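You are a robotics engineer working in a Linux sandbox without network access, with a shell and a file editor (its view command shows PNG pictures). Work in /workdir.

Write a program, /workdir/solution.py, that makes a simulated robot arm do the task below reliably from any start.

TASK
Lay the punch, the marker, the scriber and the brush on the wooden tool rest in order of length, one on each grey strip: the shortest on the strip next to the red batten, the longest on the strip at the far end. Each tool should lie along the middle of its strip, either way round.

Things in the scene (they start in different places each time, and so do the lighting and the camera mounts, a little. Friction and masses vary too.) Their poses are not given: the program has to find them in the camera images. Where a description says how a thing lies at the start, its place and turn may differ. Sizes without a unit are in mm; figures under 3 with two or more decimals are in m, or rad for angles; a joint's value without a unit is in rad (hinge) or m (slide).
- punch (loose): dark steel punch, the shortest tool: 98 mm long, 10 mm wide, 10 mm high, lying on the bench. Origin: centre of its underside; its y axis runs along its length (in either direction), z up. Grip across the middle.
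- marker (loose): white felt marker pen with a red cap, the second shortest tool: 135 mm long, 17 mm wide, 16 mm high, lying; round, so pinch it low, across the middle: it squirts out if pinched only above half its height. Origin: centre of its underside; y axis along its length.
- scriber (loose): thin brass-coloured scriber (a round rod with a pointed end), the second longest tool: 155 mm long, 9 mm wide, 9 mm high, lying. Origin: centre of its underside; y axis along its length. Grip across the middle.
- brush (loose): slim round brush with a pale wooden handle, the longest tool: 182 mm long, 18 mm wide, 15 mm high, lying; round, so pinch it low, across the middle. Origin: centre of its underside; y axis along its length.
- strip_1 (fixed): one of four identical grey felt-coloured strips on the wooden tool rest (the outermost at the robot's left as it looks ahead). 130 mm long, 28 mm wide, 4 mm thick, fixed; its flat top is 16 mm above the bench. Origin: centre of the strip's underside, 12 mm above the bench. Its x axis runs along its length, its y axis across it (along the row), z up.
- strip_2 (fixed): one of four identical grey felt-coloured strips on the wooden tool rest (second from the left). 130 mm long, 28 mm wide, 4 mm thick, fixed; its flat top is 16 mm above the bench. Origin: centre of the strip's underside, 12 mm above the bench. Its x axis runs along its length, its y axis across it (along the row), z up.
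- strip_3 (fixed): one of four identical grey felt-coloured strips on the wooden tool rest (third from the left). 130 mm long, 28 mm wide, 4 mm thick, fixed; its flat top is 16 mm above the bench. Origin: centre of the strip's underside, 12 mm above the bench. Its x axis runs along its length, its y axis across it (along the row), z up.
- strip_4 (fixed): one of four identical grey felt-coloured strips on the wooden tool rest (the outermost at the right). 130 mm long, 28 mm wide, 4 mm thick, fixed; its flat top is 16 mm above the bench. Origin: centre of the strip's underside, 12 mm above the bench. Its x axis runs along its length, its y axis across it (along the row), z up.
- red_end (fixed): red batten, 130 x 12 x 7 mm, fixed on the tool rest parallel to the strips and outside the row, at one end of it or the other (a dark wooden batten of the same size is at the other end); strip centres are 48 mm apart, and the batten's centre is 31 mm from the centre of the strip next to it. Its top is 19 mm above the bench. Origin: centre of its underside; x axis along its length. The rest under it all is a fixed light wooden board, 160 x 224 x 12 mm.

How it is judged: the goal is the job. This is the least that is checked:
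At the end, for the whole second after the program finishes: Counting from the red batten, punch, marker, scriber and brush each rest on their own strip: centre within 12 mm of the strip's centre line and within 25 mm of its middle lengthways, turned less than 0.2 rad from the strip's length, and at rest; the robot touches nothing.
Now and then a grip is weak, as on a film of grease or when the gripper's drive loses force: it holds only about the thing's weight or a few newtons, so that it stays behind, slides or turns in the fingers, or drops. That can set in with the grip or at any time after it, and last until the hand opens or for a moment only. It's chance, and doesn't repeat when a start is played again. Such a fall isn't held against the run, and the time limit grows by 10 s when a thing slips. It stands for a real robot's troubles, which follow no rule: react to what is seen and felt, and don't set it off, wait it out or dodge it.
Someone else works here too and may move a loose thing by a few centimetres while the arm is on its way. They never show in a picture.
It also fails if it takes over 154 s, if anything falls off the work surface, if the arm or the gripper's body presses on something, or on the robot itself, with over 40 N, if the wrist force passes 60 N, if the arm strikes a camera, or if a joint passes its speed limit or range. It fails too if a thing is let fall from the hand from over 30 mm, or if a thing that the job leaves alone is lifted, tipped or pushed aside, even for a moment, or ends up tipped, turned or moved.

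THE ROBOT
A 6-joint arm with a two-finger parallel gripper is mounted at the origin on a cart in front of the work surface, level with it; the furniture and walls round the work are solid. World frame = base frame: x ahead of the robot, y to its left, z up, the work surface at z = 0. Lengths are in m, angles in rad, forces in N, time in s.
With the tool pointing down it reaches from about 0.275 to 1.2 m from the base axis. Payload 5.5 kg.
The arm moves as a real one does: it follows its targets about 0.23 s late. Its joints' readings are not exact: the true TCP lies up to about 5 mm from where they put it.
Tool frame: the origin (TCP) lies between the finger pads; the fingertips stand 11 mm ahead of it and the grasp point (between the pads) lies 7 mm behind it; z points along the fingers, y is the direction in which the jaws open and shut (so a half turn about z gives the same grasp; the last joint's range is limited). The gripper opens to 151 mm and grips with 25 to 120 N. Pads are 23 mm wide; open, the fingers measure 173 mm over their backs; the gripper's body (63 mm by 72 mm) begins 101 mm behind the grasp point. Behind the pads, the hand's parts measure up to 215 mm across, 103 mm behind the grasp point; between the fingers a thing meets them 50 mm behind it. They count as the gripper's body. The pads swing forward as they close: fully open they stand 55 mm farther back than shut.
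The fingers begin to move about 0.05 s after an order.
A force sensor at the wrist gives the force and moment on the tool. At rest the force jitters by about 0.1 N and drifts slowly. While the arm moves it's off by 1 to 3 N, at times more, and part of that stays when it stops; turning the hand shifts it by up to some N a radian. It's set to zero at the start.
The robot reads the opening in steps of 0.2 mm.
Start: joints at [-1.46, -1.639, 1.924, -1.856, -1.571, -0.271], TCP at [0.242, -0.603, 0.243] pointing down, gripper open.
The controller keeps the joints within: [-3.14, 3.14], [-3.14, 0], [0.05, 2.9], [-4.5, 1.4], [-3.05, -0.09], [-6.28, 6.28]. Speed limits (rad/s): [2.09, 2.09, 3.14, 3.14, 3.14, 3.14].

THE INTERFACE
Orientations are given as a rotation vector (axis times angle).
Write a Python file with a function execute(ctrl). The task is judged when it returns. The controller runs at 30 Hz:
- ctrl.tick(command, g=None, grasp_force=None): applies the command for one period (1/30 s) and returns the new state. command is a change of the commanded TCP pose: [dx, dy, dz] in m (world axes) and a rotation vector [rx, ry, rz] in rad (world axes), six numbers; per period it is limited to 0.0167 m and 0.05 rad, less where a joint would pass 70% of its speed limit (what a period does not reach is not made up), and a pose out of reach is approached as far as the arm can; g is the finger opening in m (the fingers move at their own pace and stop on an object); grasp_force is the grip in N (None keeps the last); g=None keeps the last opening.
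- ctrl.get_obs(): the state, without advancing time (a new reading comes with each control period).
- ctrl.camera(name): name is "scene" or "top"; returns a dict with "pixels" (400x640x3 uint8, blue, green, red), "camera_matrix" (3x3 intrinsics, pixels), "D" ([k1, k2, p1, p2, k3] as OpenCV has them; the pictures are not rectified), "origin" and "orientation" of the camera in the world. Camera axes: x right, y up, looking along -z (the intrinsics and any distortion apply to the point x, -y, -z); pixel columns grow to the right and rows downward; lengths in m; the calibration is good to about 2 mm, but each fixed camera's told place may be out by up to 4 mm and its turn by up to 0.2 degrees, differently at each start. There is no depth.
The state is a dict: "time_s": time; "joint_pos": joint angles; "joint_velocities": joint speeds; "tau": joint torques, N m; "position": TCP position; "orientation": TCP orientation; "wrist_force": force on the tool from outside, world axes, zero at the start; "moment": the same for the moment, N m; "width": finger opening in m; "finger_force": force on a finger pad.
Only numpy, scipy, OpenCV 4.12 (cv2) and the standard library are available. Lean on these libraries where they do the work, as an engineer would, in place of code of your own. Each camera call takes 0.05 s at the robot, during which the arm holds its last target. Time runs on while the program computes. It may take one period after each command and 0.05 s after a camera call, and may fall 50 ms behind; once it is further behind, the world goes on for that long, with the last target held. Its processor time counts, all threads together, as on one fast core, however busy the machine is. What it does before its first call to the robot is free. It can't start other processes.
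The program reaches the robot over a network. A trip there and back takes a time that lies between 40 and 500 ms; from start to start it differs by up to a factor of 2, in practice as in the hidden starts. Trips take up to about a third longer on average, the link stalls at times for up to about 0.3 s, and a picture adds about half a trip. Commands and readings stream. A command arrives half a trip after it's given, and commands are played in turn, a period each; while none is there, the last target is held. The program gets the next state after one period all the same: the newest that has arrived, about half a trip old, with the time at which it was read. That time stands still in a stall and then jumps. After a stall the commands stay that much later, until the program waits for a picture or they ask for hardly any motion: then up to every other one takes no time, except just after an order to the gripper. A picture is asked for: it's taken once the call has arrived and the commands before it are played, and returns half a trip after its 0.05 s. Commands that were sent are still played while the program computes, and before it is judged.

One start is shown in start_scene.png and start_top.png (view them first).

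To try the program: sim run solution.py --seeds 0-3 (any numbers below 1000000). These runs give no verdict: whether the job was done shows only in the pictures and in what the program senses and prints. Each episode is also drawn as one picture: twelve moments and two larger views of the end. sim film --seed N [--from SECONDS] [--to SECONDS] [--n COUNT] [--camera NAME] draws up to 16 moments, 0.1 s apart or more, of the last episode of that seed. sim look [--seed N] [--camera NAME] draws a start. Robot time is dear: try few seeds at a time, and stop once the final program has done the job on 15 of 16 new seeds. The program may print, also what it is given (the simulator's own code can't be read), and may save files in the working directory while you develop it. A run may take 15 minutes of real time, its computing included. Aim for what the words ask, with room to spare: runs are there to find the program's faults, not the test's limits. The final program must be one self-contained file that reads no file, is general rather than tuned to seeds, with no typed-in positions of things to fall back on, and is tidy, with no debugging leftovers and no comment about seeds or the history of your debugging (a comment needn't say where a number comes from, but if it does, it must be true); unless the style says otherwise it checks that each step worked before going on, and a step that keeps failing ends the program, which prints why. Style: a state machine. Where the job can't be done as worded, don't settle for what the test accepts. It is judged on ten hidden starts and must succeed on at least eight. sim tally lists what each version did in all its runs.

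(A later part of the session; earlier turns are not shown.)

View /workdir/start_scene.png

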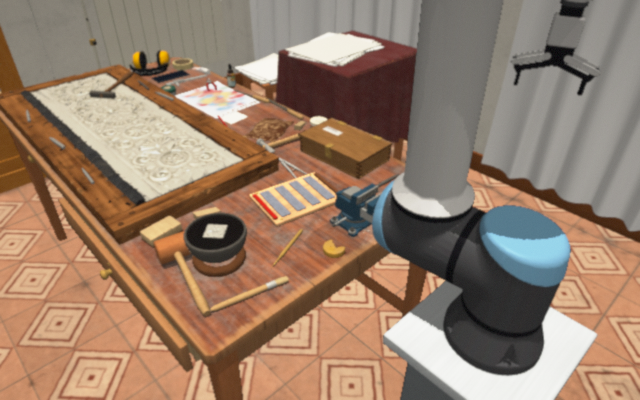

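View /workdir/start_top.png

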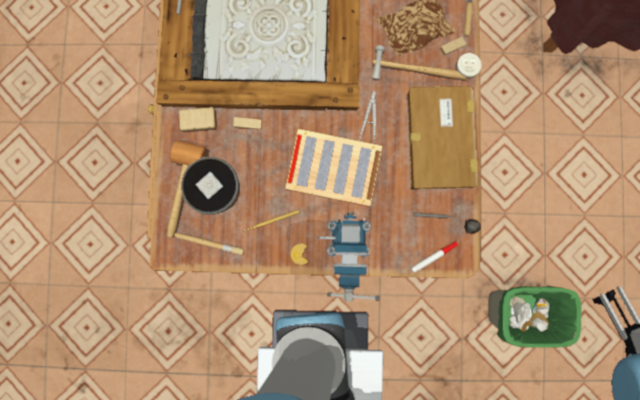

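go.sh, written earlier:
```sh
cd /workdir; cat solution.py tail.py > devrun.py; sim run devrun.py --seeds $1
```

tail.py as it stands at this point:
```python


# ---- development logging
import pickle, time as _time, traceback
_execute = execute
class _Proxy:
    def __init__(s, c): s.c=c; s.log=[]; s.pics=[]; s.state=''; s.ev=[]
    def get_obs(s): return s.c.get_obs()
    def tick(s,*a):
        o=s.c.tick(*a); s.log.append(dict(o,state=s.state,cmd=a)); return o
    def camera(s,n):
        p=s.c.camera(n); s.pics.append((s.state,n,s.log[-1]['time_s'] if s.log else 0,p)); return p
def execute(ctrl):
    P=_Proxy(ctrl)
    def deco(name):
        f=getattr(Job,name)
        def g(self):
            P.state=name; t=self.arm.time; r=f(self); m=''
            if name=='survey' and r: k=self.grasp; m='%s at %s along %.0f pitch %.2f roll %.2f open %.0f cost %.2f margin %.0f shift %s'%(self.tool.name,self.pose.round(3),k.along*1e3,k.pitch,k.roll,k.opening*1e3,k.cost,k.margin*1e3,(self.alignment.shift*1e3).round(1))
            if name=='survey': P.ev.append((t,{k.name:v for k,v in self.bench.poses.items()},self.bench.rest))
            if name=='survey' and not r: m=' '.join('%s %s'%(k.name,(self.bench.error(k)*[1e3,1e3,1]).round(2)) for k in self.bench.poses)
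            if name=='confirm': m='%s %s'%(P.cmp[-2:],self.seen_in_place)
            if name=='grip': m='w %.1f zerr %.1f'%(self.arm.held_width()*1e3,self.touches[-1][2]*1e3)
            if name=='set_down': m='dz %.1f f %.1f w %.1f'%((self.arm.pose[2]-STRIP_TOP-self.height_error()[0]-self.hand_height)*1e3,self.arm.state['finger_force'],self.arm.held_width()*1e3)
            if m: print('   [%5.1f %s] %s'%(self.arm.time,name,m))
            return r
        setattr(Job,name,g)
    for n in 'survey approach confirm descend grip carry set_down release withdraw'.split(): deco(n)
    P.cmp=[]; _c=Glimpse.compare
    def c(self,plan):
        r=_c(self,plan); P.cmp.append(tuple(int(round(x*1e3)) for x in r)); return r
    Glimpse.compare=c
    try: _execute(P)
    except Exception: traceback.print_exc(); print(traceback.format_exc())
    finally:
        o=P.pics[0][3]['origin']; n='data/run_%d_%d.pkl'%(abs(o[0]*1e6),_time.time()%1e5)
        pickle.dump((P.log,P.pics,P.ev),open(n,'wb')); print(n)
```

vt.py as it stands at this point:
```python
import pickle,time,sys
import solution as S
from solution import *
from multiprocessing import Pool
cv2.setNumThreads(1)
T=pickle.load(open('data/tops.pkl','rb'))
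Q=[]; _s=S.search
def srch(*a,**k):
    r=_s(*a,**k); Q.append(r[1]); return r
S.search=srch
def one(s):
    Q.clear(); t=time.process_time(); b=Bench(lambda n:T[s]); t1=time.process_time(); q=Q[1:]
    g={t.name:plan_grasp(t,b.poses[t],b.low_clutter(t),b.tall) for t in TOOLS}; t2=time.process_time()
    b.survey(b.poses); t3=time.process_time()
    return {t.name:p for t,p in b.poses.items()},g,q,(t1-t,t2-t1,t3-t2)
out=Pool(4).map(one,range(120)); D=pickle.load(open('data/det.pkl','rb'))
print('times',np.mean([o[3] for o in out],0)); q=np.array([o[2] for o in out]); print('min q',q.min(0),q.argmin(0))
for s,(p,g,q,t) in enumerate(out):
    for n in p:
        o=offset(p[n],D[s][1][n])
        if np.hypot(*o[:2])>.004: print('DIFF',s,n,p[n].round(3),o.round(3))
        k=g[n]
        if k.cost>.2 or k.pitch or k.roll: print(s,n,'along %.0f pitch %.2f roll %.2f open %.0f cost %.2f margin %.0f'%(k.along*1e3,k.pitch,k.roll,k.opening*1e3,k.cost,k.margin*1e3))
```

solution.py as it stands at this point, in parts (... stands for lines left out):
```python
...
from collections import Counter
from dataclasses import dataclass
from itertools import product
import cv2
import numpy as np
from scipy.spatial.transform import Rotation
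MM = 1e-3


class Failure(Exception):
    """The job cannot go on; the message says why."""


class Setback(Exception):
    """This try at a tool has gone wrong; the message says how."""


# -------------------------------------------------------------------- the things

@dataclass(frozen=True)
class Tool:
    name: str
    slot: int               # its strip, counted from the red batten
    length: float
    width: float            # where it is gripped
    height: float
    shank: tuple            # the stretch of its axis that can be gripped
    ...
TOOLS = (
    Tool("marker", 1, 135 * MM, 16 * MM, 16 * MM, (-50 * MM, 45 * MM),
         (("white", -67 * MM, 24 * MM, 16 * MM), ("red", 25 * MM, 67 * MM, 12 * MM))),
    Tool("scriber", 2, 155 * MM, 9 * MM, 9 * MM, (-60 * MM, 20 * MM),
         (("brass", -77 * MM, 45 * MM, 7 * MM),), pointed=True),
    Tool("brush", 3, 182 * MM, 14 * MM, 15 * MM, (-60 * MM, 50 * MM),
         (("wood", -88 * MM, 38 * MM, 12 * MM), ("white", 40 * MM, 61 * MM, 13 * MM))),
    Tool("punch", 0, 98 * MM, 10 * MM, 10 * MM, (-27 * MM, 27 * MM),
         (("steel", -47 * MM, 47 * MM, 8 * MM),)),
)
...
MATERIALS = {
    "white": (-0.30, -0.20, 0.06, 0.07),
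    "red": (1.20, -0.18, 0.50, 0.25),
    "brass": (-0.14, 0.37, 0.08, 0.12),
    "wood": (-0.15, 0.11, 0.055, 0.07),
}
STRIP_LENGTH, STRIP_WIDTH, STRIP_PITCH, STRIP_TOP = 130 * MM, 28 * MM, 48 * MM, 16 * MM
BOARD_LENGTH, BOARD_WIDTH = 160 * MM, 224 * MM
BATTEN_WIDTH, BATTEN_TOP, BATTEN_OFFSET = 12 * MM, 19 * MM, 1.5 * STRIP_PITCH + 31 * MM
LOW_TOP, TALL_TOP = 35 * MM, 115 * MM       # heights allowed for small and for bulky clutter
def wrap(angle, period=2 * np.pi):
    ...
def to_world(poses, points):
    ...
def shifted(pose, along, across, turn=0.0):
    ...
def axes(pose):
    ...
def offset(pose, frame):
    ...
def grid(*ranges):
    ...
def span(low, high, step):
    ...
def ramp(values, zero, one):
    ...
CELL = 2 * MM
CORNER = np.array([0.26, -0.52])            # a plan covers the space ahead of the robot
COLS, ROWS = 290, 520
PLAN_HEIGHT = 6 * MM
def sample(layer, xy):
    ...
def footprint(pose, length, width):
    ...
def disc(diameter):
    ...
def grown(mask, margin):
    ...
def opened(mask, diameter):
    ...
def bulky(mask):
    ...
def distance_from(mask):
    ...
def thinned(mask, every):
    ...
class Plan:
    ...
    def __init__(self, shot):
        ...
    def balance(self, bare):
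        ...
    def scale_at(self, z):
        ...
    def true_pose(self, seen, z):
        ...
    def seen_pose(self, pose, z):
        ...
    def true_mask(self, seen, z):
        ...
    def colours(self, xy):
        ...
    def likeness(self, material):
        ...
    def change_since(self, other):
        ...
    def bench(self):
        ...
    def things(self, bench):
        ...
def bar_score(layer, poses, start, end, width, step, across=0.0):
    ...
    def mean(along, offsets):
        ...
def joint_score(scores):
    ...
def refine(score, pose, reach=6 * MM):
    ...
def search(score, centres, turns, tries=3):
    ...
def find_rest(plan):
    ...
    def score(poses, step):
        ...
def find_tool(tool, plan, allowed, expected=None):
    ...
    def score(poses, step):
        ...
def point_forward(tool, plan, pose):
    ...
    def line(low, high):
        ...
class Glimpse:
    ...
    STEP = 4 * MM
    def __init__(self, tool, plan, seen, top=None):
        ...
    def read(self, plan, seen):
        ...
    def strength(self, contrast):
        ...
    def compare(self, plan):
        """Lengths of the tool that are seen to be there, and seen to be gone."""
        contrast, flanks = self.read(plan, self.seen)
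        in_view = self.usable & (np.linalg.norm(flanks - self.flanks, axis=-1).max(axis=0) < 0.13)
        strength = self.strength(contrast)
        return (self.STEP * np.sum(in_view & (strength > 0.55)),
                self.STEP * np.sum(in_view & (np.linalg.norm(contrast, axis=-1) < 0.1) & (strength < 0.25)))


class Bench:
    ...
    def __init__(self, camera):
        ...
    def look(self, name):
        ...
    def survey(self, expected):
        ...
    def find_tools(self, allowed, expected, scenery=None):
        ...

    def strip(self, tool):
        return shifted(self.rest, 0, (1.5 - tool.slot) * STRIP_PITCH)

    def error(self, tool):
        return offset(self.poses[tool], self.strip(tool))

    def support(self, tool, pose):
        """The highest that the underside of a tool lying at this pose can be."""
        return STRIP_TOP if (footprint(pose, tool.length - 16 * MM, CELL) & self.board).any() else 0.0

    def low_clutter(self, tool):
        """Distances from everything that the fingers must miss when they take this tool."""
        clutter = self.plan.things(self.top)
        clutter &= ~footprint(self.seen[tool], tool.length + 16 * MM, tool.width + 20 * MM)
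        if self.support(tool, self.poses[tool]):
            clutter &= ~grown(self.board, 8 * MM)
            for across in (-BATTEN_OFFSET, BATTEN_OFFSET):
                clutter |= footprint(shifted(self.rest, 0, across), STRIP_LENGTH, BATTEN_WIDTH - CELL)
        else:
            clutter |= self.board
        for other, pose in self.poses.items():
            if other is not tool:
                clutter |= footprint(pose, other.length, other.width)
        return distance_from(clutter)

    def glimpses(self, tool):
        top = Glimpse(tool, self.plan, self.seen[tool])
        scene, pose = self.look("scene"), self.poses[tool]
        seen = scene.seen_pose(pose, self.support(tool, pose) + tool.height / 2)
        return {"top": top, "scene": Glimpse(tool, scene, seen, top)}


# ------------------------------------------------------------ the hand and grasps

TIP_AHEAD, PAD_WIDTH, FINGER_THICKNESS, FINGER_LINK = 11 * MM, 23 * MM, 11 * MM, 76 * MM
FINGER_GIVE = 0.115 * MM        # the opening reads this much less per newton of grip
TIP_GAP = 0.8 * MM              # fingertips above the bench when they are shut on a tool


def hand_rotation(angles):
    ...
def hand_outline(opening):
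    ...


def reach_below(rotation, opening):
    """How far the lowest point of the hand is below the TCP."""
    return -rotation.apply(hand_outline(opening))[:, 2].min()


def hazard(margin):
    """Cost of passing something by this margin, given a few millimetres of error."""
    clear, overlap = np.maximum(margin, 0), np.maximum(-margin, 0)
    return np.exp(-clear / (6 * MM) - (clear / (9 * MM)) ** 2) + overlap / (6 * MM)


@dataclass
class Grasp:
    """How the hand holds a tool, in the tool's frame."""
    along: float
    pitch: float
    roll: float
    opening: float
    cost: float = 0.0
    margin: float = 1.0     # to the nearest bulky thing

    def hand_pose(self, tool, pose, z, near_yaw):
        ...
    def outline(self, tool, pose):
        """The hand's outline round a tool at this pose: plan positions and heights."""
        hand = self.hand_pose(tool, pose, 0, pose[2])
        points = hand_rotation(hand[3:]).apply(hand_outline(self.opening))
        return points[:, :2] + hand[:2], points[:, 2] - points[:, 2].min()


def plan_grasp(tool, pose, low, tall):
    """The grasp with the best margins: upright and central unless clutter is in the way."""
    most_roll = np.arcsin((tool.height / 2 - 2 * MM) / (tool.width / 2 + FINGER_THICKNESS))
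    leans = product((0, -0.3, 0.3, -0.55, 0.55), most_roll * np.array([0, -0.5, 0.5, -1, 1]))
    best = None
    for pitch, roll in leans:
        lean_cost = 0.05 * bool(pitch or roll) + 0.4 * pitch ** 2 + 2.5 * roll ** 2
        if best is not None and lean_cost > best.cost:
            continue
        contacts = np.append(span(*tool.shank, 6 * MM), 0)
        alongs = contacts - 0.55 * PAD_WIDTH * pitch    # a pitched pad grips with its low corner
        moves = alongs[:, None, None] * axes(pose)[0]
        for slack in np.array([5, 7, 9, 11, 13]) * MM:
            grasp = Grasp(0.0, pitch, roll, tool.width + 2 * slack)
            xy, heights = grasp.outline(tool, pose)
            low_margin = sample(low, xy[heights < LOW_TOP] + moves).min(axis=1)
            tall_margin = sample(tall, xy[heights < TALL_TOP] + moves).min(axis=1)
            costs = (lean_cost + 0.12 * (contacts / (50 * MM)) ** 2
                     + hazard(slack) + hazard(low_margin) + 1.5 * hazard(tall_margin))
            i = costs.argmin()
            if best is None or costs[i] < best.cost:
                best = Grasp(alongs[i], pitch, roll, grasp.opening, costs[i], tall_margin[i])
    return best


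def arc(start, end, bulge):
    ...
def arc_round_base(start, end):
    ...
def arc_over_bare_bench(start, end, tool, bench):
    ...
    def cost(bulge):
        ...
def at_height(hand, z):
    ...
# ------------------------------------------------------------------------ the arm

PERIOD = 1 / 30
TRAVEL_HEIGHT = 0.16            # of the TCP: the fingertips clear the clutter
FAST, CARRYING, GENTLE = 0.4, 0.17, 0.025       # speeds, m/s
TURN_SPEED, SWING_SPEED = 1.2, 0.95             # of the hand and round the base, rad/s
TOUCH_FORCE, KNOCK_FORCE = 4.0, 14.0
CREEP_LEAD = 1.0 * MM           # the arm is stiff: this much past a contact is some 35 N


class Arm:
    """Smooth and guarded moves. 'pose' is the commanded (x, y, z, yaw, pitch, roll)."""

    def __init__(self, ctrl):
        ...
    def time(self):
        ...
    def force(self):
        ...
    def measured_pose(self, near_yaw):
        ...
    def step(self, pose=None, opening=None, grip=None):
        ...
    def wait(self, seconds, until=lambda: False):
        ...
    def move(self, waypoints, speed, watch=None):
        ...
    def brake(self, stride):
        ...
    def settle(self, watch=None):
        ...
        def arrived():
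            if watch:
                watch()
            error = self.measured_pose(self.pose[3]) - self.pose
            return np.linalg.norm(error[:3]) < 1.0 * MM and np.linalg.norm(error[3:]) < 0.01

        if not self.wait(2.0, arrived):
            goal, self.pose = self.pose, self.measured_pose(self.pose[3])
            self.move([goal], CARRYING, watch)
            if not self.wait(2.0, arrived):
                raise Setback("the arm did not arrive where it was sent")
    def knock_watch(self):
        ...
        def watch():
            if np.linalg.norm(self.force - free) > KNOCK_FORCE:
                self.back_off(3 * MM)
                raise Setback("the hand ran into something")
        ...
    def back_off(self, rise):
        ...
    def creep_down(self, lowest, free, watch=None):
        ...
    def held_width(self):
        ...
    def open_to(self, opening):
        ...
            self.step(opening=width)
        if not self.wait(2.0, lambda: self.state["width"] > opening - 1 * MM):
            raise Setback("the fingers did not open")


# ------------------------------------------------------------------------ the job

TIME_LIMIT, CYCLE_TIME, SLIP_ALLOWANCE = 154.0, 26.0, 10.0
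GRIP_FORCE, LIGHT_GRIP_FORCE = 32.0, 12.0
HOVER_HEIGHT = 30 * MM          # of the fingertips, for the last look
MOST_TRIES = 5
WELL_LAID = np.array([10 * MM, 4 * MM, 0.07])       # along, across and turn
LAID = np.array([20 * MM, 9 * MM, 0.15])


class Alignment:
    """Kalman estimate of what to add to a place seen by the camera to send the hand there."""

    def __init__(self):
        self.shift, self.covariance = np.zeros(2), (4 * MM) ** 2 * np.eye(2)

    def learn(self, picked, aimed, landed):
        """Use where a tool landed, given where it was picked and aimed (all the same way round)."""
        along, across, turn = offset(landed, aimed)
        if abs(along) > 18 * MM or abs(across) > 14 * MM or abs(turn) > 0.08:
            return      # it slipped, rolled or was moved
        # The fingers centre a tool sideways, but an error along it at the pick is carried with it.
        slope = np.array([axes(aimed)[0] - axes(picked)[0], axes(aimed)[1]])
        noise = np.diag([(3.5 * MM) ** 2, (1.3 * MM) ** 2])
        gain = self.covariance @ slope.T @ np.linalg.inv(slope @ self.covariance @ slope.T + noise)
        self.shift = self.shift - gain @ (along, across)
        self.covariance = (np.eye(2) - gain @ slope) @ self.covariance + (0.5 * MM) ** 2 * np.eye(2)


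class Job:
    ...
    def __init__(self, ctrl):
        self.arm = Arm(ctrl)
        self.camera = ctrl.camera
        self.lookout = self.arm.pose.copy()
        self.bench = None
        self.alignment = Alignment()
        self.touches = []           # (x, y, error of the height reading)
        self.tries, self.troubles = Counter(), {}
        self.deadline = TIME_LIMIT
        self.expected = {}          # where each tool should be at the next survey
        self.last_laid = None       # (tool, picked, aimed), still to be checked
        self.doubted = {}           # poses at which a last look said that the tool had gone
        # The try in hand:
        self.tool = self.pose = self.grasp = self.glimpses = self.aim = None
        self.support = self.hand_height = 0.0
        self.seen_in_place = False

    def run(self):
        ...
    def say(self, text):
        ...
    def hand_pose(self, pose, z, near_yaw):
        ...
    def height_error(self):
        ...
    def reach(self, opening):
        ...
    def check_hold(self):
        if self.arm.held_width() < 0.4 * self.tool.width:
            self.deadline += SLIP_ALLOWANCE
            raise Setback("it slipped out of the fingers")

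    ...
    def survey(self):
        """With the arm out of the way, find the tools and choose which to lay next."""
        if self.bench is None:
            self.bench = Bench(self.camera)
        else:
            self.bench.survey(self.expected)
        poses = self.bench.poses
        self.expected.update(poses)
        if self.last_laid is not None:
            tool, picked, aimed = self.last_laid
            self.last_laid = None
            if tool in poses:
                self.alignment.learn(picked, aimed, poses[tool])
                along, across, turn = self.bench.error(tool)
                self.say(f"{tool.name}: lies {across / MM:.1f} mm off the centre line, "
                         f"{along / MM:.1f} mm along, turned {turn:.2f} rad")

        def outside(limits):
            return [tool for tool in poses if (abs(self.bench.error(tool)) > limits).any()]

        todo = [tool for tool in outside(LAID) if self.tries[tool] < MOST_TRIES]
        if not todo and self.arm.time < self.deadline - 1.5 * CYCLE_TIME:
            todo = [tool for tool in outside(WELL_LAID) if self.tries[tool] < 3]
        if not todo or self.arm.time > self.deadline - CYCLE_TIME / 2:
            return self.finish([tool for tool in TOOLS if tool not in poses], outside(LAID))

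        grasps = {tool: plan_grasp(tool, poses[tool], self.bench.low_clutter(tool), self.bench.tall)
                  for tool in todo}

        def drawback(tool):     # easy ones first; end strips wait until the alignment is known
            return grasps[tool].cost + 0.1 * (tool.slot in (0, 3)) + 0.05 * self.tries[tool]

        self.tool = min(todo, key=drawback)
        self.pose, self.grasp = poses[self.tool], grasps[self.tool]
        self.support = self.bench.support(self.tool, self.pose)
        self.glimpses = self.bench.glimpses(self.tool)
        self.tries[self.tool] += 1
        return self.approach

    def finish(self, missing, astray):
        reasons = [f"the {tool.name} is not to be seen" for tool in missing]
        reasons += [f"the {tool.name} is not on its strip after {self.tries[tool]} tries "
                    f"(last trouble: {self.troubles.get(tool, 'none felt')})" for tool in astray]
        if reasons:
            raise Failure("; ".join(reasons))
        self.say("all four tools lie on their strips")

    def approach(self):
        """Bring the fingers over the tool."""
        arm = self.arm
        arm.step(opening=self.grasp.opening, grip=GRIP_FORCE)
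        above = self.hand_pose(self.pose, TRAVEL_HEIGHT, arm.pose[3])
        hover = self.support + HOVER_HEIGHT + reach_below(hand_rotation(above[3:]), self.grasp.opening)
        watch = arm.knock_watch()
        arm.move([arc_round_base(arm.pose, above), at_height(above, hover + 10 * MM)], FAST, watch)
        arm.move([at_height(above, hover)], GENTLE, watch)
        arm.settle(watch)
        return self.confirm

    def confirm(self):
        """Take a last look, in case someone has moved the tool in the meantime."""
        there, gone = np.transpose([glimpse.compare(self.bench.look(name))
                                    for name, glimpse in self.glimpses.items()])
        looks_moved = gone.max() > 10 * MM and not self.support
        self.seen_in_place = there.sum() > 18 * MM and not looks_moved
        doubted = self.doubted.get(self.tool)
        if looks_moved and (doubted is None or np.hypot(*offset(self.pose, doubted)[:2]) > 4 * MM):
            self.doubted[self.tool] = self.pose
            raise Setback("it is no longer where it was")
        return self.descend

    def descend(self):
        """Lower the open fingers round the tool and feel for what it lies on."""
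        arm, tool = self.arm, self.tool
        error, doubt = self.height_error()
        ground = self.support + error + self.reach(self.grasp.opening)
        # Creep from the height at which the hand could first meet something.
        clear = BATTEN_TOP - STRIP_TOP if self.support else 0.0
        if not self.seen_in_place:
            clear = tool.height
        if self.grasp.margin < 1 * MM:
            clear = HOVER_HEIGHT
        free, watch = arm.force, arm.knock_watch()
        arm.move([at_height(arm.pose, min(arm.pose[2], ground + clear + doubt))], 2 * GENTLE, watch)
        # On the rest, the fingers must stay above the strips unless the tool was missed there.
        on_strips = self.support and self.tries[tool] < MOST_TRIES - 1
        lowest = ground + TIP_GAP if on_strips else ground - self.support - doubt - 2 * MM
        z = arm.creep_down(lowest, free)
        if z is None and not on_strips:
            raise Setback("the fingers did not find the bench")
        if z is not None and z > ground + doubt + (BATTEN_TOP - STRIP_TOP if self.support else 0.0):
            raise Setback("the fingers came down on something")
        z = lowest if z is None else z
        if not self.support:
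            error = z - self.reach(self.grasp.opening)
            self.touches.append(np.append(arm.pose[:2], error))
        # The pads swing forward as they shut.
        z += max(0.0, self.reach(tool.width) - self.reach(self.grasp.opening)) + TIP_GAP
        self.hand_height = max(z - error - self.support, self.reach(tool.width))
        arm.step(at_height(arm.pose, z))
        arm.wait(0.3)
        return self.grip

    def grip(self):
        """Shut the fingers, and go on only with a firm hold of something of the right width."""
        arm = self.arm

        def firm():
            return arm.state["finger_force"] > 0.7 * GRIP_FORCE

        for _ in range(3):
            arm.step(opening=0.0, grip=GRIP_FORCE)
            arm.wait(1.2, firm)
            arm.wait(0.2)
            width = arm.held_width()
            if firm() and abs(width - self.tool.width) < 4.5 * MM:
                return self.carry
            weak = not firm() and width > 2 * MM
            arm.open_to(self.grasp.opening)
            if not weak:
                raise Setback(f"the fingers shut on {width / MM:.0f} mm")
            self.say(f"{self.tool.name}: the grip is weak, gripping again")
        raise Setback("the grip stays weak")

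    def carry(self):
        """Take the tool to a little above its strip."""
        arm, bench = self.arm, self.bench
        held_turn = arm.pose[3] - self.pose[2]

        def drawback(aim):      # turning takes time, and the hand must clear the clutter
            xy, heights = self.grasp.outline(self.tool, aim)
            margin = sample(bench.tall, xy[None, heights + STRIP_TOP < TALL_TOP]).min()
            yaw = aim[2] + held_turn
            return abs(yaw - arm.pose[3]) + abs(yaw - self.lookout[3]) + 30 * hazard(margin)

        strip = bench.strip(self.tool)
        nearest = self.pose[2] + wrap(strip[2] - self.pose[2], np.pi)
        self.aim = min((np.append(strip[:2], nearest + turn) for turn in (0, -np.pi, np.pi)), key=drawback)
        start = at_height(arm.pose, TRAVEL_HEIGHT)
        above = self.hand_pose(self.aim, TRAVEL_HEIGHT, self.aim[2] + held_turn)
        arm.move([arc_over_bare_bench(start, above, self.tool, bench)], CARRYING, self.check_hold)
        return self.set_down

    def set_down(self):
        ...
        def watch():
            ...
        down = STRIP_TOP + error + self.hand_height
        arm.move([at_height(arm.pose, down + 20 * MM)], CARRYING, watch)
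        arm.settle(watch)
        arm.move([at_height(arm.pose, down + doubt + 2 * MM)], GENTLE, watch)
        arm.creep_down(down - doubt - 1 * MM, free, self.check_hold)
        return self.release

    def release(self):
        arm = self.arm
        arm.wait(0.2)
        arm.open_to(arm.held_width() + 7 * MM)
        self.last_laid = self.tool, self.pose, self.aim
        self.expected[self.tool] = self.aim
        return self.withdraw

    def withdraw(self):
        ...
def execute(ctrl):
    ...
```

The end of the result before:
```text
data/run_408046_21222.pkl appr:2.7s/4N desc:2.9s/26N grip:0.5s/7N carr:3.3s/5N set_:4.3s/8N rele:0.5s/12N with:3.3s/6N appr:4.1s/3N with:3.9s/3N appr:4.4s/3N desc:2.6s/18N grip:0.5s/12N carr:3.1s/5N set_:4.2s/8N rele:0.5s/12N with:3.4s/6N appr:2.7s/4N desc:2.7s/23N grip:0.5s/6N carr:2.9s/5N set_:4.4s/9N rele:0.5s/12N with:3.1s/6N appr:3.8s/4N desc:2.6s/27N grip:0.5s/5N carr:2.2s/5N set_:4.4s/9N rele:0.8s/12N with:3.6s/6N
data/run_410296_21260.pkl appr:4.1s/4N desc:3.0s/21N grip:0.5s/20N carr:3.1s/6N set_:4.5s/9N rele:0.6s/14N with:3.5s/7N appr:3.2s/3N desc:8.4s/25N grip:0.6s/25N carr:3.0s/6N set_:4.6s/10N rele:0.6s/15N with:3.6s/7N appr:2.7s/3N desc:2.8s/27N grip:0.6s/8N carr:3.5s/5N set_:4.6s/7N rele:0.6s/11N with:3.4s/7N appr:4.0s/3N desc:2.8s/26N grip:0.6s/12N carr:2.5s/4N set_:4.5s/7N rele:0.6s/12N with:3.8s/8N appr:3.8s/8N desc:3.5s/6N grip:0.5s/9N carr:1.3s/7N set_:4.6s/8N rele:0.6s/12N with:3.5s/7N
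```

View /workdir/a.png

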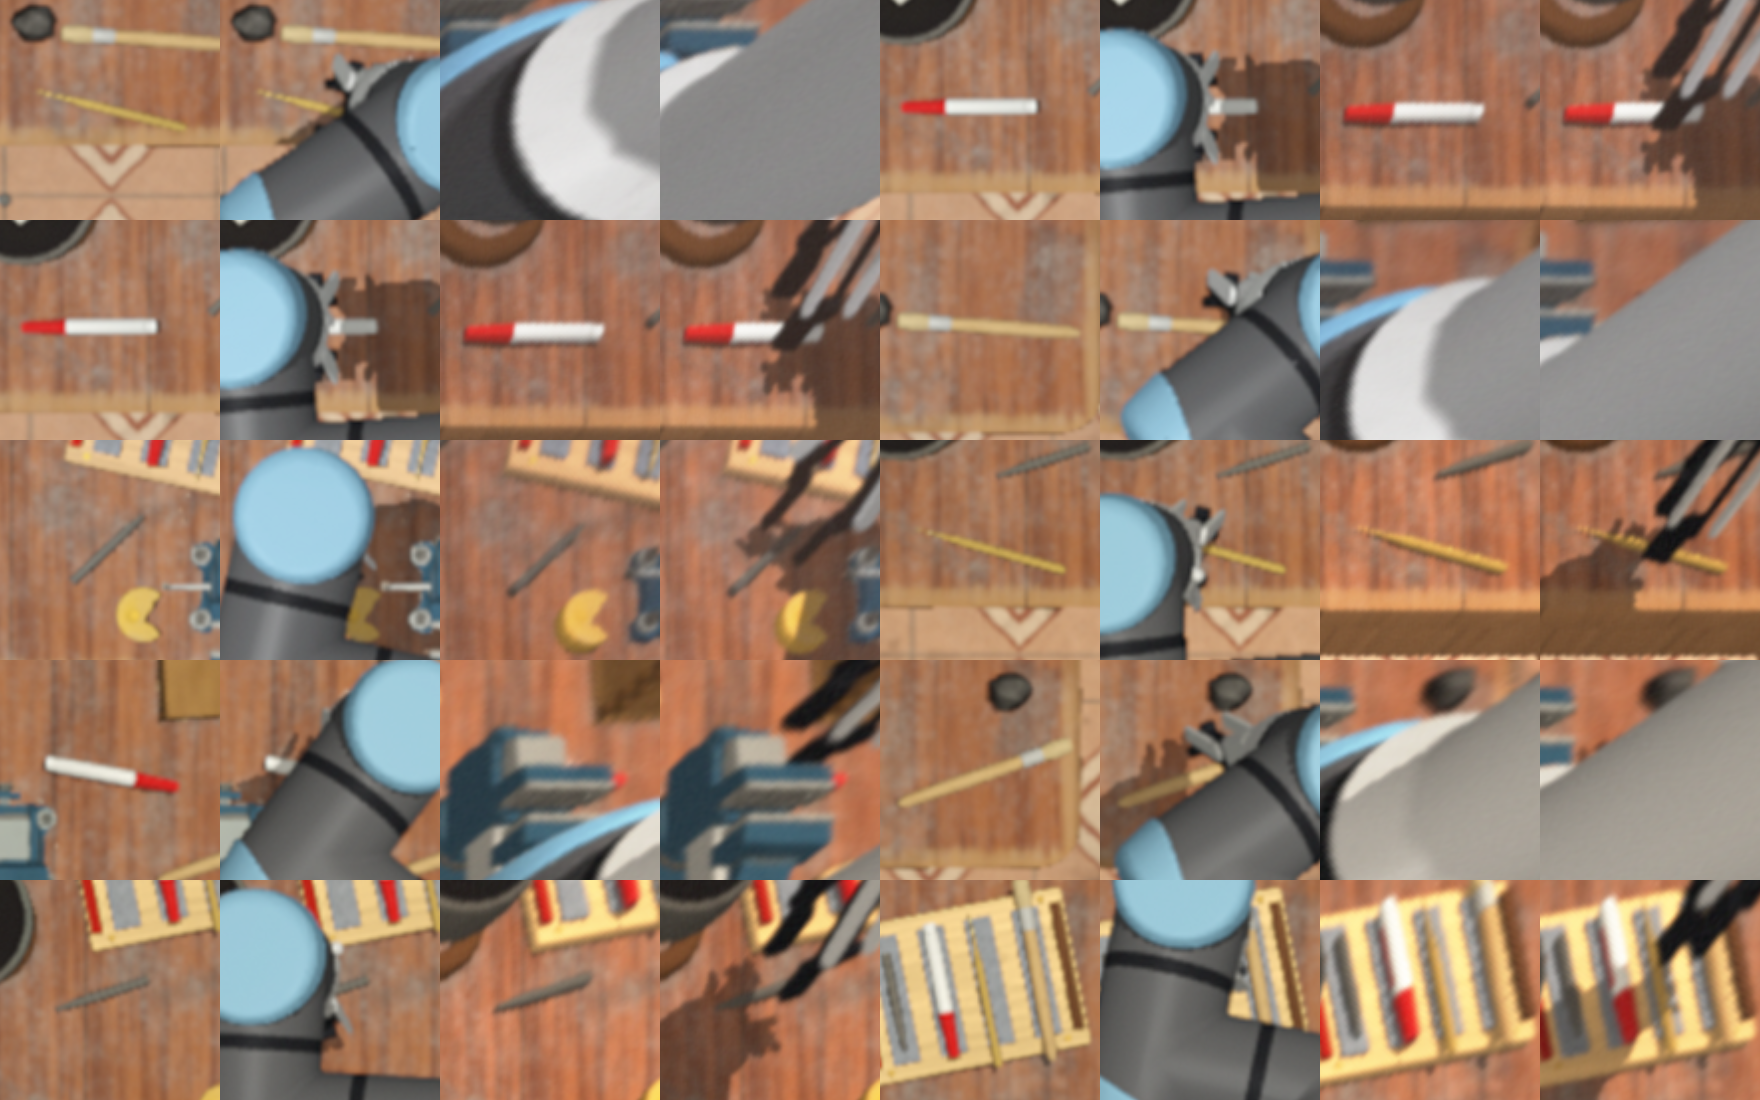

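```bash
cd /workdir; cp solution.py v1.py; python3 - <<'E'
s=open('solution.py').read()
def rep(a,b):
    global s
    assert s.count(a)==1,(s.count(a),a); s=s.replace(a,b)
def between(a,b,new):
    global s
    i=s.index(a); j=s.index(b,i); s=s[:i]+new+s[j:]
rep('''    """This try at a tool has gone wrong; the message says how."""
''','''    """This try at a tool has gone wrong; the message says how."""


class Blocked(Setback):
    """The hand has met something unexpected."""
''')
rep('''        strength = self.strength(contrast)
''','''        for line in self.lines:     # the black fingers can take on the bench's hue
            in_view &= sample(plan.light, to_world(self.seen, line)) > -0.9
        strength = self.strength(contrast)
''')
between("    def support(self","    def low_clutter",'''    def support(self, tool, pose):
        """Height of the strips if a tool at this pose reaches onto the rest, or else of the bench."""
        return STRIP_TOP if (footprint(pose, tool.length - 16 * MM, CELL) & self.board).any() else 0.0

    def over_strips(self, tool):
        along, across, _ = offset(self.poses[tool], self.rest)
        return abs(along) < BOARD_LENGTH / 2 and abs(across) < BOARD_WIDTH / 2

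    def others_in(self, tool, pose, length, width):
        """The other tools that reach into a rectangle."""
        area = footprint(pose, length, width)
        return [other for other, where in self.poses.items()
                if other is not tool and (area & footprint(where, other.length, other.width)).any()]

    def pile(self, tool):
        """How much higher than its support a tool may lie, on other tools or on a batten."""
        under = self.others_in(tool, self.poses[tool], tool.length, CELL)
        batten = BATTEN_TOP - STRIP_TOP if self.support(tool, self.poses[tool]) else 0.0
        return max([batten] + [other.height for other in under])

    def strip_is_free(self, tool):
        return not self.others_in(tool, self.strip(tool), tool.length + 10 * MM, tool.width + 26 * MM)

''')
rep('''        if self.support(tool, self.poses[tool]):
            clutter &=''','''        if self.over_strips(tool):
            clutter &=''')
between("    def glimpses(self","# ------------------------------------------------------------ the hand",'''    def glimpses(self, tools):
        """For each tool, its glimpse in each camera."""
        scene, result = self.look("scene"), {}
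        for tool in tools:
            top, pose = Glimpse(tool, self.plan, self.seen[tool]), self.poses[tool]
            seen = scene.seen_pose(pose, self.support(tool, pose) + tool.height / 2)
            result[tool] = {"top": top, "scene": Glimpse(tool, scene, seen, top)}
        return result


''')
between("def hazard","@dataclass\nclass Grasp",'''def hazard(margin, error):
    """Cost of passing something by a margin when the hand's place has this standard error."""
    clear, overlap = np.maximum(margin, 0) / error, np.maximum(-margin, 0) / error
    return np.exp(-clear / 2 - (clear / 3) ** 2) + overlap / 2


''')
rep("    margin: float = 1.0     # to the nearest bulky thing\n","")
rep("def plan_grasp(tool, pose, low, tall):","def plan_grasp(tool, pose, low, tall, error):")
rep("[5, 7, 9, 11, 13]","[5, 7, 9, 11, 13, 16]")
rep("+ hazard(slack) + hazard(low_margin) + 1.5 * hazard(tall_margin))","+ hazard(slack, error) + hazard(low_margin, error) + 1.5 * hazard(tall_margin, error))")
rep("costs[i], tall_margin[i])","costs[i])")
rep("CREEP_LEAD = 1.0 * MM           # the arm is stiff: this much past a contact is some 35 N","CREEP_LEAD = 0.85 * MM          # the arm is stiff: this much past a contact is some 30 N")
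rep('raise Setback("the arm did not','raise Blocked("the arm did not')
rep('raise Setback("the hand ran','raise Blocked("the hand ran')
rep('''TIME_LIMIT, CYCLE_TIME, SLIP_ALLOWANCE = 154.0, 26.0, 10.0
''','''TIME_LIMIT, TIME_TO_SPARE = 154.0, 45.0     # a tool is laid more neatly only with this much left
''')
rep("np.array([10 * MM, 4 * MM, 0.07])","np.array([12 * MM, 4.5 * MM, 0.08])")
rep('''    def learn(self''','''    @property
    def error(self):
        """Standard error of the hand's place, in its worst direction."""
        return np.sqrt(np.linalg.eigvalsh(self.covariance).max() + (1.5 * MM) ** 2)

    def learn(self''')
rep("        self.deadline = TIME_LIMIT\n","")
rep("self.doubted = {}           # poses at which a last look said that the tool had gone","self.doubted = {}           # where a last look said that each tool had gone from")
rep("self.support = self.hand_height = 0.0","self.support = self.safe_height = self.hand_height = 0.0")
rep('''        if self.arm.held_width() < 0.4 * self.tool.width:
            self.deadline += SLIP_ALLOWANCE
''','''        if self.arm.held_width() < 2 * MM:
''')
between("        todo = [tool for tool in outside(LAID)","    def finish",'''        def doable(tools, tries):
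            return [tool for tool in tools if self.tries[tool] < tries and bench.strip_is_free(tool)]

        todo = doable(outside(LAID), MOST_TRIES)
        if not todo and self.arm.time < TIME_LIMIT - TIME_TO_SPARE:
            todo = doable(outside(WELL_LAID), MOST_TRIES - 1)
        if not todo:
            return self.finish([tool for tool in TOOLS if tool not in poses], outside(LAID))
        grasps = {tool: plan_grasp(tool, poses[tool], bench.low_clutter(tool), bench.tall, self.alignment.error)
                  for tool in todo}

        def drawback(tool):     # easy ones first; end strips wait until the alignment is known
            return grasps[tool].cost + 0.1 * (tool.slot in (0, 3)) + 0.05 * self.tries[tool]

        self.tool = tool = min(todo, key=drawback)
        self.pose, self.grasp = poses[tool], grasps[tool]
        self.support = bench.support(tool, self.pose)
        neighbours = bench.others_in(tool, shifted(self.pose, self.grasp.along, 0), 100 * MM, 140 * MM)
        self.glimpses = bench.glimpses([tool] + neighbours)
        self.tries[tool] += 1
        return self.approach

''')
rep('''        poses = self.bench.poses
''','''        bench, poses = self.bench, self.bench.poses
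''')
rep("along, across, turn = self.bench.error(tool)","along, across, turn = bench.error(tool)")
rep("(abs(self.bench.error(tool)) > limits)","(abs(bench.error(tool)) > limits)")
between("    def approach(self)","    def grip(self)",'''    def approach(self):
        """Bring the fingers over the tool."""
        arm = self.arm
        # Above this height of the fingertips no part of the hand can meet anything bulky.
        xy, heights = self.grasp.outline(self.tool, self.pose)
        self.safe_height = np.max(TALL_TOP - heights, where=sample(self.bench.tall, xy) < 1 * MM, initial=0)
        tips = max(self.support + self.bench.pile(self.tool) + HOVER_HEIGHT, self.safe_height + 7 * MM)
        arm.step(opening=self.grasp.opening, grip=GRIP_FORCE)
        above = self.hand_pose(self.pose, TRAVEL_HEIGHT, arm.pose[3])
        hover = tips + reach_below(hand_rotation(above[3:]), self.grasp.opening)
        watch = arm.knock_watch()
        arm.move([arc_round_base(arm.pose, above), at_height(above, hover)], FAST, watch)
        arm.settle(watch)
        return self.confirm

    def confirm(self):
        """Take a last look, in case someone has moved the tool or a neighbour in the meantime."""
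        plans = {name: self.bench.look(name) for name in ("top", "scene")}
        self.seen_in_place = True
        for tool, glimpses in self.glimpses.items():
            there, gone = np.transpose([glimpses[name].compare(plan) for name, plan in plans.items()])
            pose = self.bench.poses[tool]
            # On the grey strips, the grey arm in front of a tool looks like its absence.
            looks_moved = gone.max() > 10 * MM and not self.bench.support(tool, pose)
            if looks_moved or (tool is self.tool and there.sum() < 14 * MM):
                self.seen_in_place = False
            false_alarm = tool in self.doubted and np.hypot(*offset(pose, self.doubted[tool])[:2]) < 4 * MM
            if looks_moved and not false_alarm:
                self.doubted[tool] = pose
                raise Setback(f"the {tool.name} is no longer where it was")
        return self.descend

    def descend(self):
        """Lower the open fingers round the tool and feel for what it lies on."""
        arm, tool, pile = self.arm, self.tool, self.bench.pile(self.tool)
        error, doubt = self.height_error()
        ground = error + self.reach(self.grasp.opening)     # the reading with the fingertips on the bench
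        # Creep from the height at which the hand could first meet something.
        first_touch = max(self.support + pile + (0.0 if self.seen_in_place else tool.height), self.safe_height)
        free, watch = arm.force, arm.knock_watch()
        arm.move([at_height(arm.pose, min(arm.pose[2], ground + first_touch + doubt))], 2 * GENTLE, watch)
        if self.bench.over_strips(tool):    # the fingers must not sink between the strips
            z = arm.creep_down(ground + STRIP_TOP, free) or ground + STRIP_TOP
        else:
            z = arm.creep_down(ground - doubt - 2 * MM, free)
        if z is None:
            raise Setback("the fingers did not find the bench")
        if z > ground + self.support + pile + doubt:
            raise Blocked("the fingers came down on something")
        if not self.support and not pile:
            self.touches.append(np.append(arm.pose[:2], z - self.reach(self.grasp.opening)))
        above_support = np.clip(z - self.height_error()[0] - self.reach(self.grasp.opening) - self.support,
                                0, tool.height / 2)
        # The pads swing forward as they shut. A tool that was missed before is pinched lower.
        swing = self.reach(tool.width) - self.reach(self.grasp.opening)
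        rise = max(0.0, swing) + (TIP_GAP if self.tries[tool] < 3 else TIP_GAP / 2)
        self.hand_height = self.reach(self.grasp.opening) + above_support + rise
        arm.step(at_height(arm.pose, z + rise))
        arm.wait(0.3)
        return self.grip

''')
rep("30 * hazard(margin)","30 * hazard(margin, self.alignment.error)")
between("        start = at_height(arm.pose, TRAVEL_HEIGHT)","    def release",'''        small_shift = (np.hypot(*(self.aim - self.pose)[:2]) < 25 * MM and abs(self.aim[2] - self.pose[2]) < 0.25)
        height = arm.pose[2] + 26 * MM if small_shift else TRAVEL_HEIGHT
        above = self.hand_pose(self.aim, height, self.aim[2] + held_turn)
        arm.move([arc_over_bare_bench(at_height(arm.pose, height), above, self.tool, bench)],
                 CARRYING, self.check_hold)
        return self.set_down

    def set_down(self):
        """Lower the tool until it is felt to touch its strip."""
        arm = self.arm
        # A light grip lets a tool that has turned in the fingers give way when it touches.
        arm.step(opening=max(0.0, arm.held_width() - FINGER_GIVE * LIGHT_GRIP_FORCE))
        free, knock, light = arm.force, arm.knock_watch(), True

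        def hold():
            nonlocal light
            if light and arm.state["finger_force"] < 0.15 * LIGHT_GRIP_FORCE:
                light = False       # gone, or only slack? Stop and shut the fingers to find out
                arm.step(opening=0.0)
                arm.wait(0.6)
            self.check_hold()

        def watch():
            hold()
            knock()

        error, doubt = self.height_error()
        down = STRIP_TOP + error + self.hand_height
        try:
            arm.move([at_height(arm.pose, down + 20 * MM)], CARRYING, watch)
            arm.settle(watch)
            arm.move([at_height(arm.pose, down + doubt + 2 * MM)], GENTLE, watch)
        except Blocked:
            self.say(f"{self.tool.name}: it touched early")
        if arm.creep_down(down - doubt - 1 * MM, free, hold) is None:
            self.say(f"{self.tool.name}: no touch felt at the height of the strip")
        return self.release

''')
open('solution.py','w').write(s)
s=open('tail.py').read()
s=s.replace("cost %.2f margin %.0f shift","cost %.2f err %.1f shift").replace("k.margin*1e3","self.alignment.error*1e3").replace("P.cmp[-2:]","P.cmp[-2*len(self.glimpses):]")
s=s.replace("            P.state=name; t=self.arm.time; r=f(self); m=''","""            P.state=name; t=self.arm.time; m=''
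            try: r=f(self)
            except Setback:
                if name=='confirm': print('   ',P.cmp[-4:])
                raise""")
open('tail.py','w').write(s)
s=open('vt.py').read()
s=s.replace("b.tall)","b.tall,.0027)").replace(" margin %.0f'","'").replace(",k.margin*1e3","")
open('vt.py','w').write(s)
E
python3 vt.py; bash go.sh 84; bash go.sh 72; bash go.sh 47
```

```text
times [0.73752422 0.10792808 0.11503693]
min q [0.61508298 0.57886082 0.50584263 0.39681256] [49 71 71 20]
9 scriber along -53 pitch -0.55 roll 0.08 open 27 cost 0.50
12 punch along 9 pitch 0.00 roll -0.09 open 32 cost 0.11
DIFF 20 punch [ 0.415 -0.346  0.824] [0.342 0.227 0.834]
23 marker along 41 pitch 0.30 roll 0.00 open 48 cost 0.19
26 scriber along 20 pitch 0.00 roll 0.08 open 31 cost 0.13
27 scriber along -50 pitch -0.30 roll 0.08 open 27 cost 0.38
34 marker along -43 pitch -0.55 roll -0.16 open 34 cost 0.47
35 punch along -20 pitch -0.55 roll 0.00 open 36 cost 0.22
37 scriber along 16 pitch 0.30 roll -0.08 open 35 cost 0.14
41 scriber along 16 pitch 0.30 roll 0.08 open 27 cost 0.30
42 punch along 23 pitch 0.30 roll 0.19 open 36 cost 0.23
43 brush along 40 pitch 0.30 roll 0.16 open 40 cost 0.25
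46 scriber along -53 pitch -0.55 roll -0.08 open 35 cost 0.39
46 punch along 20 pitch 0.55 roll -0.19 open 20 cost 0.78
47 scriber along -53 pitch -0.55 roll -0.16 open 27 cost 0.54
48 scriber along -56 pitch -0.30 roll -0.08 open 31 cost 0.32
50 brush along -56 pitch -0.30 roll 0.00 open 46 cost 0.28
55 brush along 7 pitch 0.00 roll 0.16 open 40 cost 0.13
66 marker along -46 pitch -0.30 roll 0.16 open 42 cost 0.31
67 marker along 35 pitch 0.30 roll 0.00 open 42 cost 0.17
72 punch along 20 pitch 0.55 roll -0.19 open 24 cost 0.67
73 punch along 20 pitch 0.55 roll -0.09 open 36 cost 0.24
76 marker along -14 pitch 0.00 roll -0.16 open 42 cost 0.14
79 scriber along 13 pitch 0.55 roll -0.08 open 35 cost 0.23
84 marker along 38 pitch 0.55 roll -0.16 open 38 cost 0.37
90 scriber along 10 pitch 0.30 roll 0.08 open 35 cost 0.13
91 punch along 23 pitch 0.30 roll 0.00 open 42 cost 0.13
93 punch along 21 pitch 0.00 roll -0.19 open 32 cost 0.22
109 brush along 40 pitch 0.30 roll 0.16 open 40 cost 0.25
110 brush along -50 pitch -0.30 roll -0.31 open 36 cost 0.53
110 punch along 23 pitch 0.30 roll 0.00 open 36 cost 0.14
111 scriber along -50 pitch -0.30 roll 0.08 open 31 cost 0.27
118 scriber along -50 pitch -0.30 roll -0.08 open 41 cost 0.25
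seed 84: ran (81.15 s, 0.5 s of it while the program computed)
  peaks (forces smoothed over 0.04 s; joint_speed as a share of its limit): {'wrist_N': 22.43, 'joint_speed': 0.56}
  printed:
       [  0.0 survey] scriber at [0.394 0.189 4.717] along 0 pitch 0.00 roll 0.00 open 41 cost 0.03 err 4.3 shift [0. 0.]
       [  4.3 confirm] [(28, 0), (80, 0), (52, 0), (120, 0)] True
       [  8.6 grip] w 9.3 zerr 3.3
       [ 16.2 set_down] dz 0.8 f 10.3 w 9.1
      20.3 s  scriber: lies -1.7 mm off the centre line, -5.6 mm along, turned 0.00 rad
       [ 20.3 survey] brush at [ 0.407 -0.303  1.699] along 0 pitch 0.00 roll 0.00 open 46 cost 0.00 err 3.0 shift [1.9 2. ]
       [ 23.0 confirm] [(52, 0), (0, 0)] True
       [ 26.9 grip] w 15.2 zerr 3.5
       [ 35.3 set_down] dz 0.6 f 7.1 w 14.7
      39.2 s  brush: lies 0.9 mm off the centre line, 1.2 mm along, turned 0.03 rad
       [ 39.2 survey] punch at [ 0.522 -0.205  6.908] along -27 pitch 0.00 roll 0.00 open 36 cost 0.05 err 2.6 shift [1.9 1.5]
       [ 42.3 confirm] [(52, 0), (0, 0)] True
       [ 46.1 grip] w 10.8 zerr 3.5
       [ 53.5 set_down] dz 3.0 f 9.5 w 10.3
      57.8 s  punch: lies -0.3 mm off the centre line, 1.1 mm along, turned -0.01 rad
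       [ 57.8 survey] marker at [0.458 0.255 1.895] along 38 pitch 0.55 roll -0.16 open 38 cost 0.37 err 2.6 shift [1.7 1.6]
       [ 62.2 confirm] [(84, 0), (0, 8)] True
       [ 66.4 grip] w 14.7 zerr 2.7
       [ 75.4 set_down] dz -2.6 f 13.2 w 14.9
      79.5 s  marker: lies 1.3 mm off the centre line, -0.2 mm along, turned 0.03 rad
      79.5 s  all four tools lie on their strips
       [ 79.5 survey] marker [-0.2   1.3   0.03] scriber [-5.45 -1.82 -0.01] brush [1.22 1.   0.03] punch [ 0.51 -0.23 -0.01]
    data/run_408004_21573.pkl
seed 84 drawn, picture: /workdir/pics/film_9_84.png
1 run
seed 72: stopped at 154.01 s: out of time (154.01 s, 0.72 s of it while the program computed)
  peaks (forces smoothed over 0.04 s; joint_speed as a share of its limit): {'wrist_N': 18.68, 'joint_speed': 0.49}; upsets: ['punch was moved 23 mm at 2.9 s']
  printed:
       [  0.0 survey] marker at [0.433 0.145 1.489] along 0 pitch 0.00 roll 0.00 open 48 cost 0.03 err 4.3 shift [0. 0.]
        [(24, 0), (88, 0), (0, 0), (0, 88)]
       4.1 s  marker: the punch is no longer where it was
       [  7.9 survey] scriber at [ 0.482 -0.256  7.542] along -5 pitch 0.00 roll 0.00 open 41 cost 0.03 err 4.3 shift [0. 0.]
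       [ 10.8 confirm] [(32, 0), (0, 0), (0, 0), (0, 0)] True
       [ 14.7 grip] w 9.3 zerr 3.5
       [ 22.3 set_down] dz 0.5 f 10.3 w 9.1
      25.9 s  scriber: lies 1.5 mm off the centre line, 8.4 mm along, turned 0.01 rad
       [ 25.9 survey] marker at [0.433 0.145 1.489] along 0 pitch 0.00 roll 0.00 open 48 cost 0.00 err 3.0 shift [-4. -1.]
       [ 29.8 confirm] [(24, 0), (80, 0)] True
       [ 33.6 grip] w 16.4 zerr 3.4
       [ 41.0 set_down] dz 0.7 f 7.4 w 16.0
      44.9 s  marker: lies 0.8 mm off the centre line, -0.9 mm along, turned 0.02 rad
       [ 44.9 survey] brush at [ 0.396 -0.276  1.668] along 0 pitch 0.00 roll 0.00 open 46 cost 0.00 err 2.7 shift [-3.5 -1.4]
       [ 47.6 confirm] [(52, 0), (0, 0)] True
       [ 51.3 grip] w 15.2 zerr 3.4
       [ 58.9 set_down] dz 0.3 f 7.3 w 14.7
      62.4 s  brush: lies 0.4 mm off the centre line, -0.8 mm along, turned -0.03 rad
       [ 62.4 survey] scriber at [ 0.657 -0.087 12.412] along 0 pitch 0.00 roll 0.00 open 31 cost 0.03 err 2.6 shift [-3.3 -1.6]
       [ 65.8 confirm] [(0, 56), (76, 0), (0, 12), (0, 0), (0, 88), (0, 0)] True
       [ 70.5 grip] w 9.3 zerr 3.4
       [ 76.9 set_down] dz 0.1 f 10.0 w 9.0
      80.7 s  scriber: lies 0.3 mm off the centre line, -35.5 mm along, turned -0.03 rad
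       [ 80.7 survey] scriber at [ 0.585 -0.076 15.51 ] along -5 pitch 0.00 roll 0.00 open 31 cost 0.03 err 2.6 shift [-3.3 -1.6]
       [ 84.1 confirm] [(0, 68), (76, 8), (12, 24), (0, 0), (0, 32), (0, 0)] True
       [ 88.9 grip] w 9.5 zerr 3.4
       [ 95.1 set_down] dz 0.3 f 8.4 w 9.1
      98.7 s  scriber: lies -0.7 mm off the centre line, 4.7 mm along, turned 0.02 rad
       [ 98.7 survey] punch at [ 0.492  0.246 11.499] along -20 pitch -0.55 roll 0.19 open 20 cost 6.79 err 2.6 shift [-3.3 -1.4]
       [102.6 confirm] [(88, 0), (0, 0)] True
     113.6 s  punch: the fingers came down on something
       [117.4 survey] punch at [ 0.492  0.246 14.64 ] along 20 pitch 0.55 roll -0.19 open 20 cost 6.79 err 2.6 shift [-3.3 -1.4]
       [121.3 confirm] [(88, 0), (0, 0)] True
     132.3 s  punch: the fingers came down on something
       [136.0 survey] punch at [ 0.492  0.246 14.64 ] along 20 pitch 0.55 roll -0.19 open 20 cost 6.79 err 2.6 shift [-3.3 -1.4]
       [139.9 confirm] [(88, 0), (0, 0)] True
     150.8 s  punch: the fingers came down on something
    data/run_406195_21873.pkl
seed 72 drawn, picture: /workdir/pics/film_10_72.png
1 run
seed 47: ran (124.63 s, 0.38 s of it while the program computed)
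  peaks (forces smoothed over 0.04 s; joint_speed as a share of its limit): {'wrist_N': 21.86, 'joint_speed': 0.67}
  printed:
       [  0.0 survey] marker at [0.424 0.262 1.151] along -26 pitch 0.00 roll 0.00 open 48 cost 0.07 err 4.3 shift [0. 0.]
       [  4.3 confirm] [(44, 0), (84, 0)] True
       [  8.5 grip] w 15.6 zerr 3.4
       [ 16.5 set_down] dz 0.8 f 8.0 w 15.0
      20.6 s  marker: lies -4.8 mm off the centre line, -5.6 mm along, turned -0.01 rad
       [ 20.6 survey] brush at [ 0.463 -0.245  1.261] along 0 pitch 0.00 roll 0.00 open 46 cost 0.00 err 2.9 shift [-1.4 -4.2]
       [ 23.5 confirm] [(24, 0), (0, 0), (64, 0), (88, 0)] True
       [ 27.6 grip] w 15.2 zerr 3.4
       [ 36.1 set_down] dz 0.4 f 7.0 w 14.7
      40.4 s  brush: lies 0.6 mm off the centre line, 0.4 mm along, turned 0.00 rad
       [ 40.4 survey] punch at [0.403 0.134 6.09 ] along 0 pitch 0.00 roll 0.00 open 36 cost 0.01 err 2.5 shift [-1.5 -3.9]
       [ 44.3 confirm] [(0, 0), (56, 0)] True
       [ 48.2 grip] w 10.8 zerr 3.4
       [ 55.8 set_down] dz 0.6 f 7.7 w 10.3
      59.6 s  punch: lies -0.7 mm off the centre line, 0.7 mm along, turned 0.00 rad
       [ 59.6 survey] scriber at [ 0.535 -0.231  7.649] along -53 pitch -0.55 roll -0.16 open 27 cost 0.53 err 2.6 shift [-1.4 -4.1]
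       [ 62.5 confirm] [(116, 0), (116, 0)] True
       [ 67.5 grip] w 8.6 zerr 1.2
       [ 76.5 set_down] dz -1.3 f 14.8 w 8.9
      82.7 s  scriber: lies -0.8 mm off the centre line, 37.4 mm along, turned -0.01 rad
       [ 82.7 survey] scriber at [0.592 0.061 9.246] along 0 pitch 0.00 roll 0.00 open 27 cost 0.08 err 2.6 shift [-1.4 -4.1]
       [ 86.4 confirm] [(0, 0), (68, 0), (0, 0), (28, 0), (0, 76), (92, 0)] True
       [ 91.5 grip] w 9.3 zerr 1.2
       [ 97.8 set_down] dz 0.3 f 10.4 w 9.1
     102.0 s  scriber: lies -0.8 mm off the centre line, -36.4 mm along, turned 0.02 rad
       [102.0 survey] scriber at [ 0.665  0.048 12.412] along 2 pitch 0.00 roll 0.00 open 27 cost 0.07 err 2.6 shift [-1.4 -4.1]
       [105.8 confirm] [(0, 0), (100, 0), (0, 0), (88, 0), (0, 0), (92, 0)] True
       [112.5 grip] w 9.6 zerr 1.2
       [118.8 set_down] dz 0.3 f 10.9 w 9.3
     122.9 s  scriber: lies -0.3 mm off the centre line, 5.4 mm along, turned 0.01 rad
     122.9 s  all four tools lie on their strips
       [122.9 survey] marker [-5.55 -4.77 -0.01] scriber [ 5.44 -0.33  0.01] brush [0.4  0.64 0.  ] punch [ 0.66 -0.66  0.  ]
    data/run_394205_22073.pkl
seed 47 drawn, picture: /workdir/pics/film_11_47.png
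1 run
```

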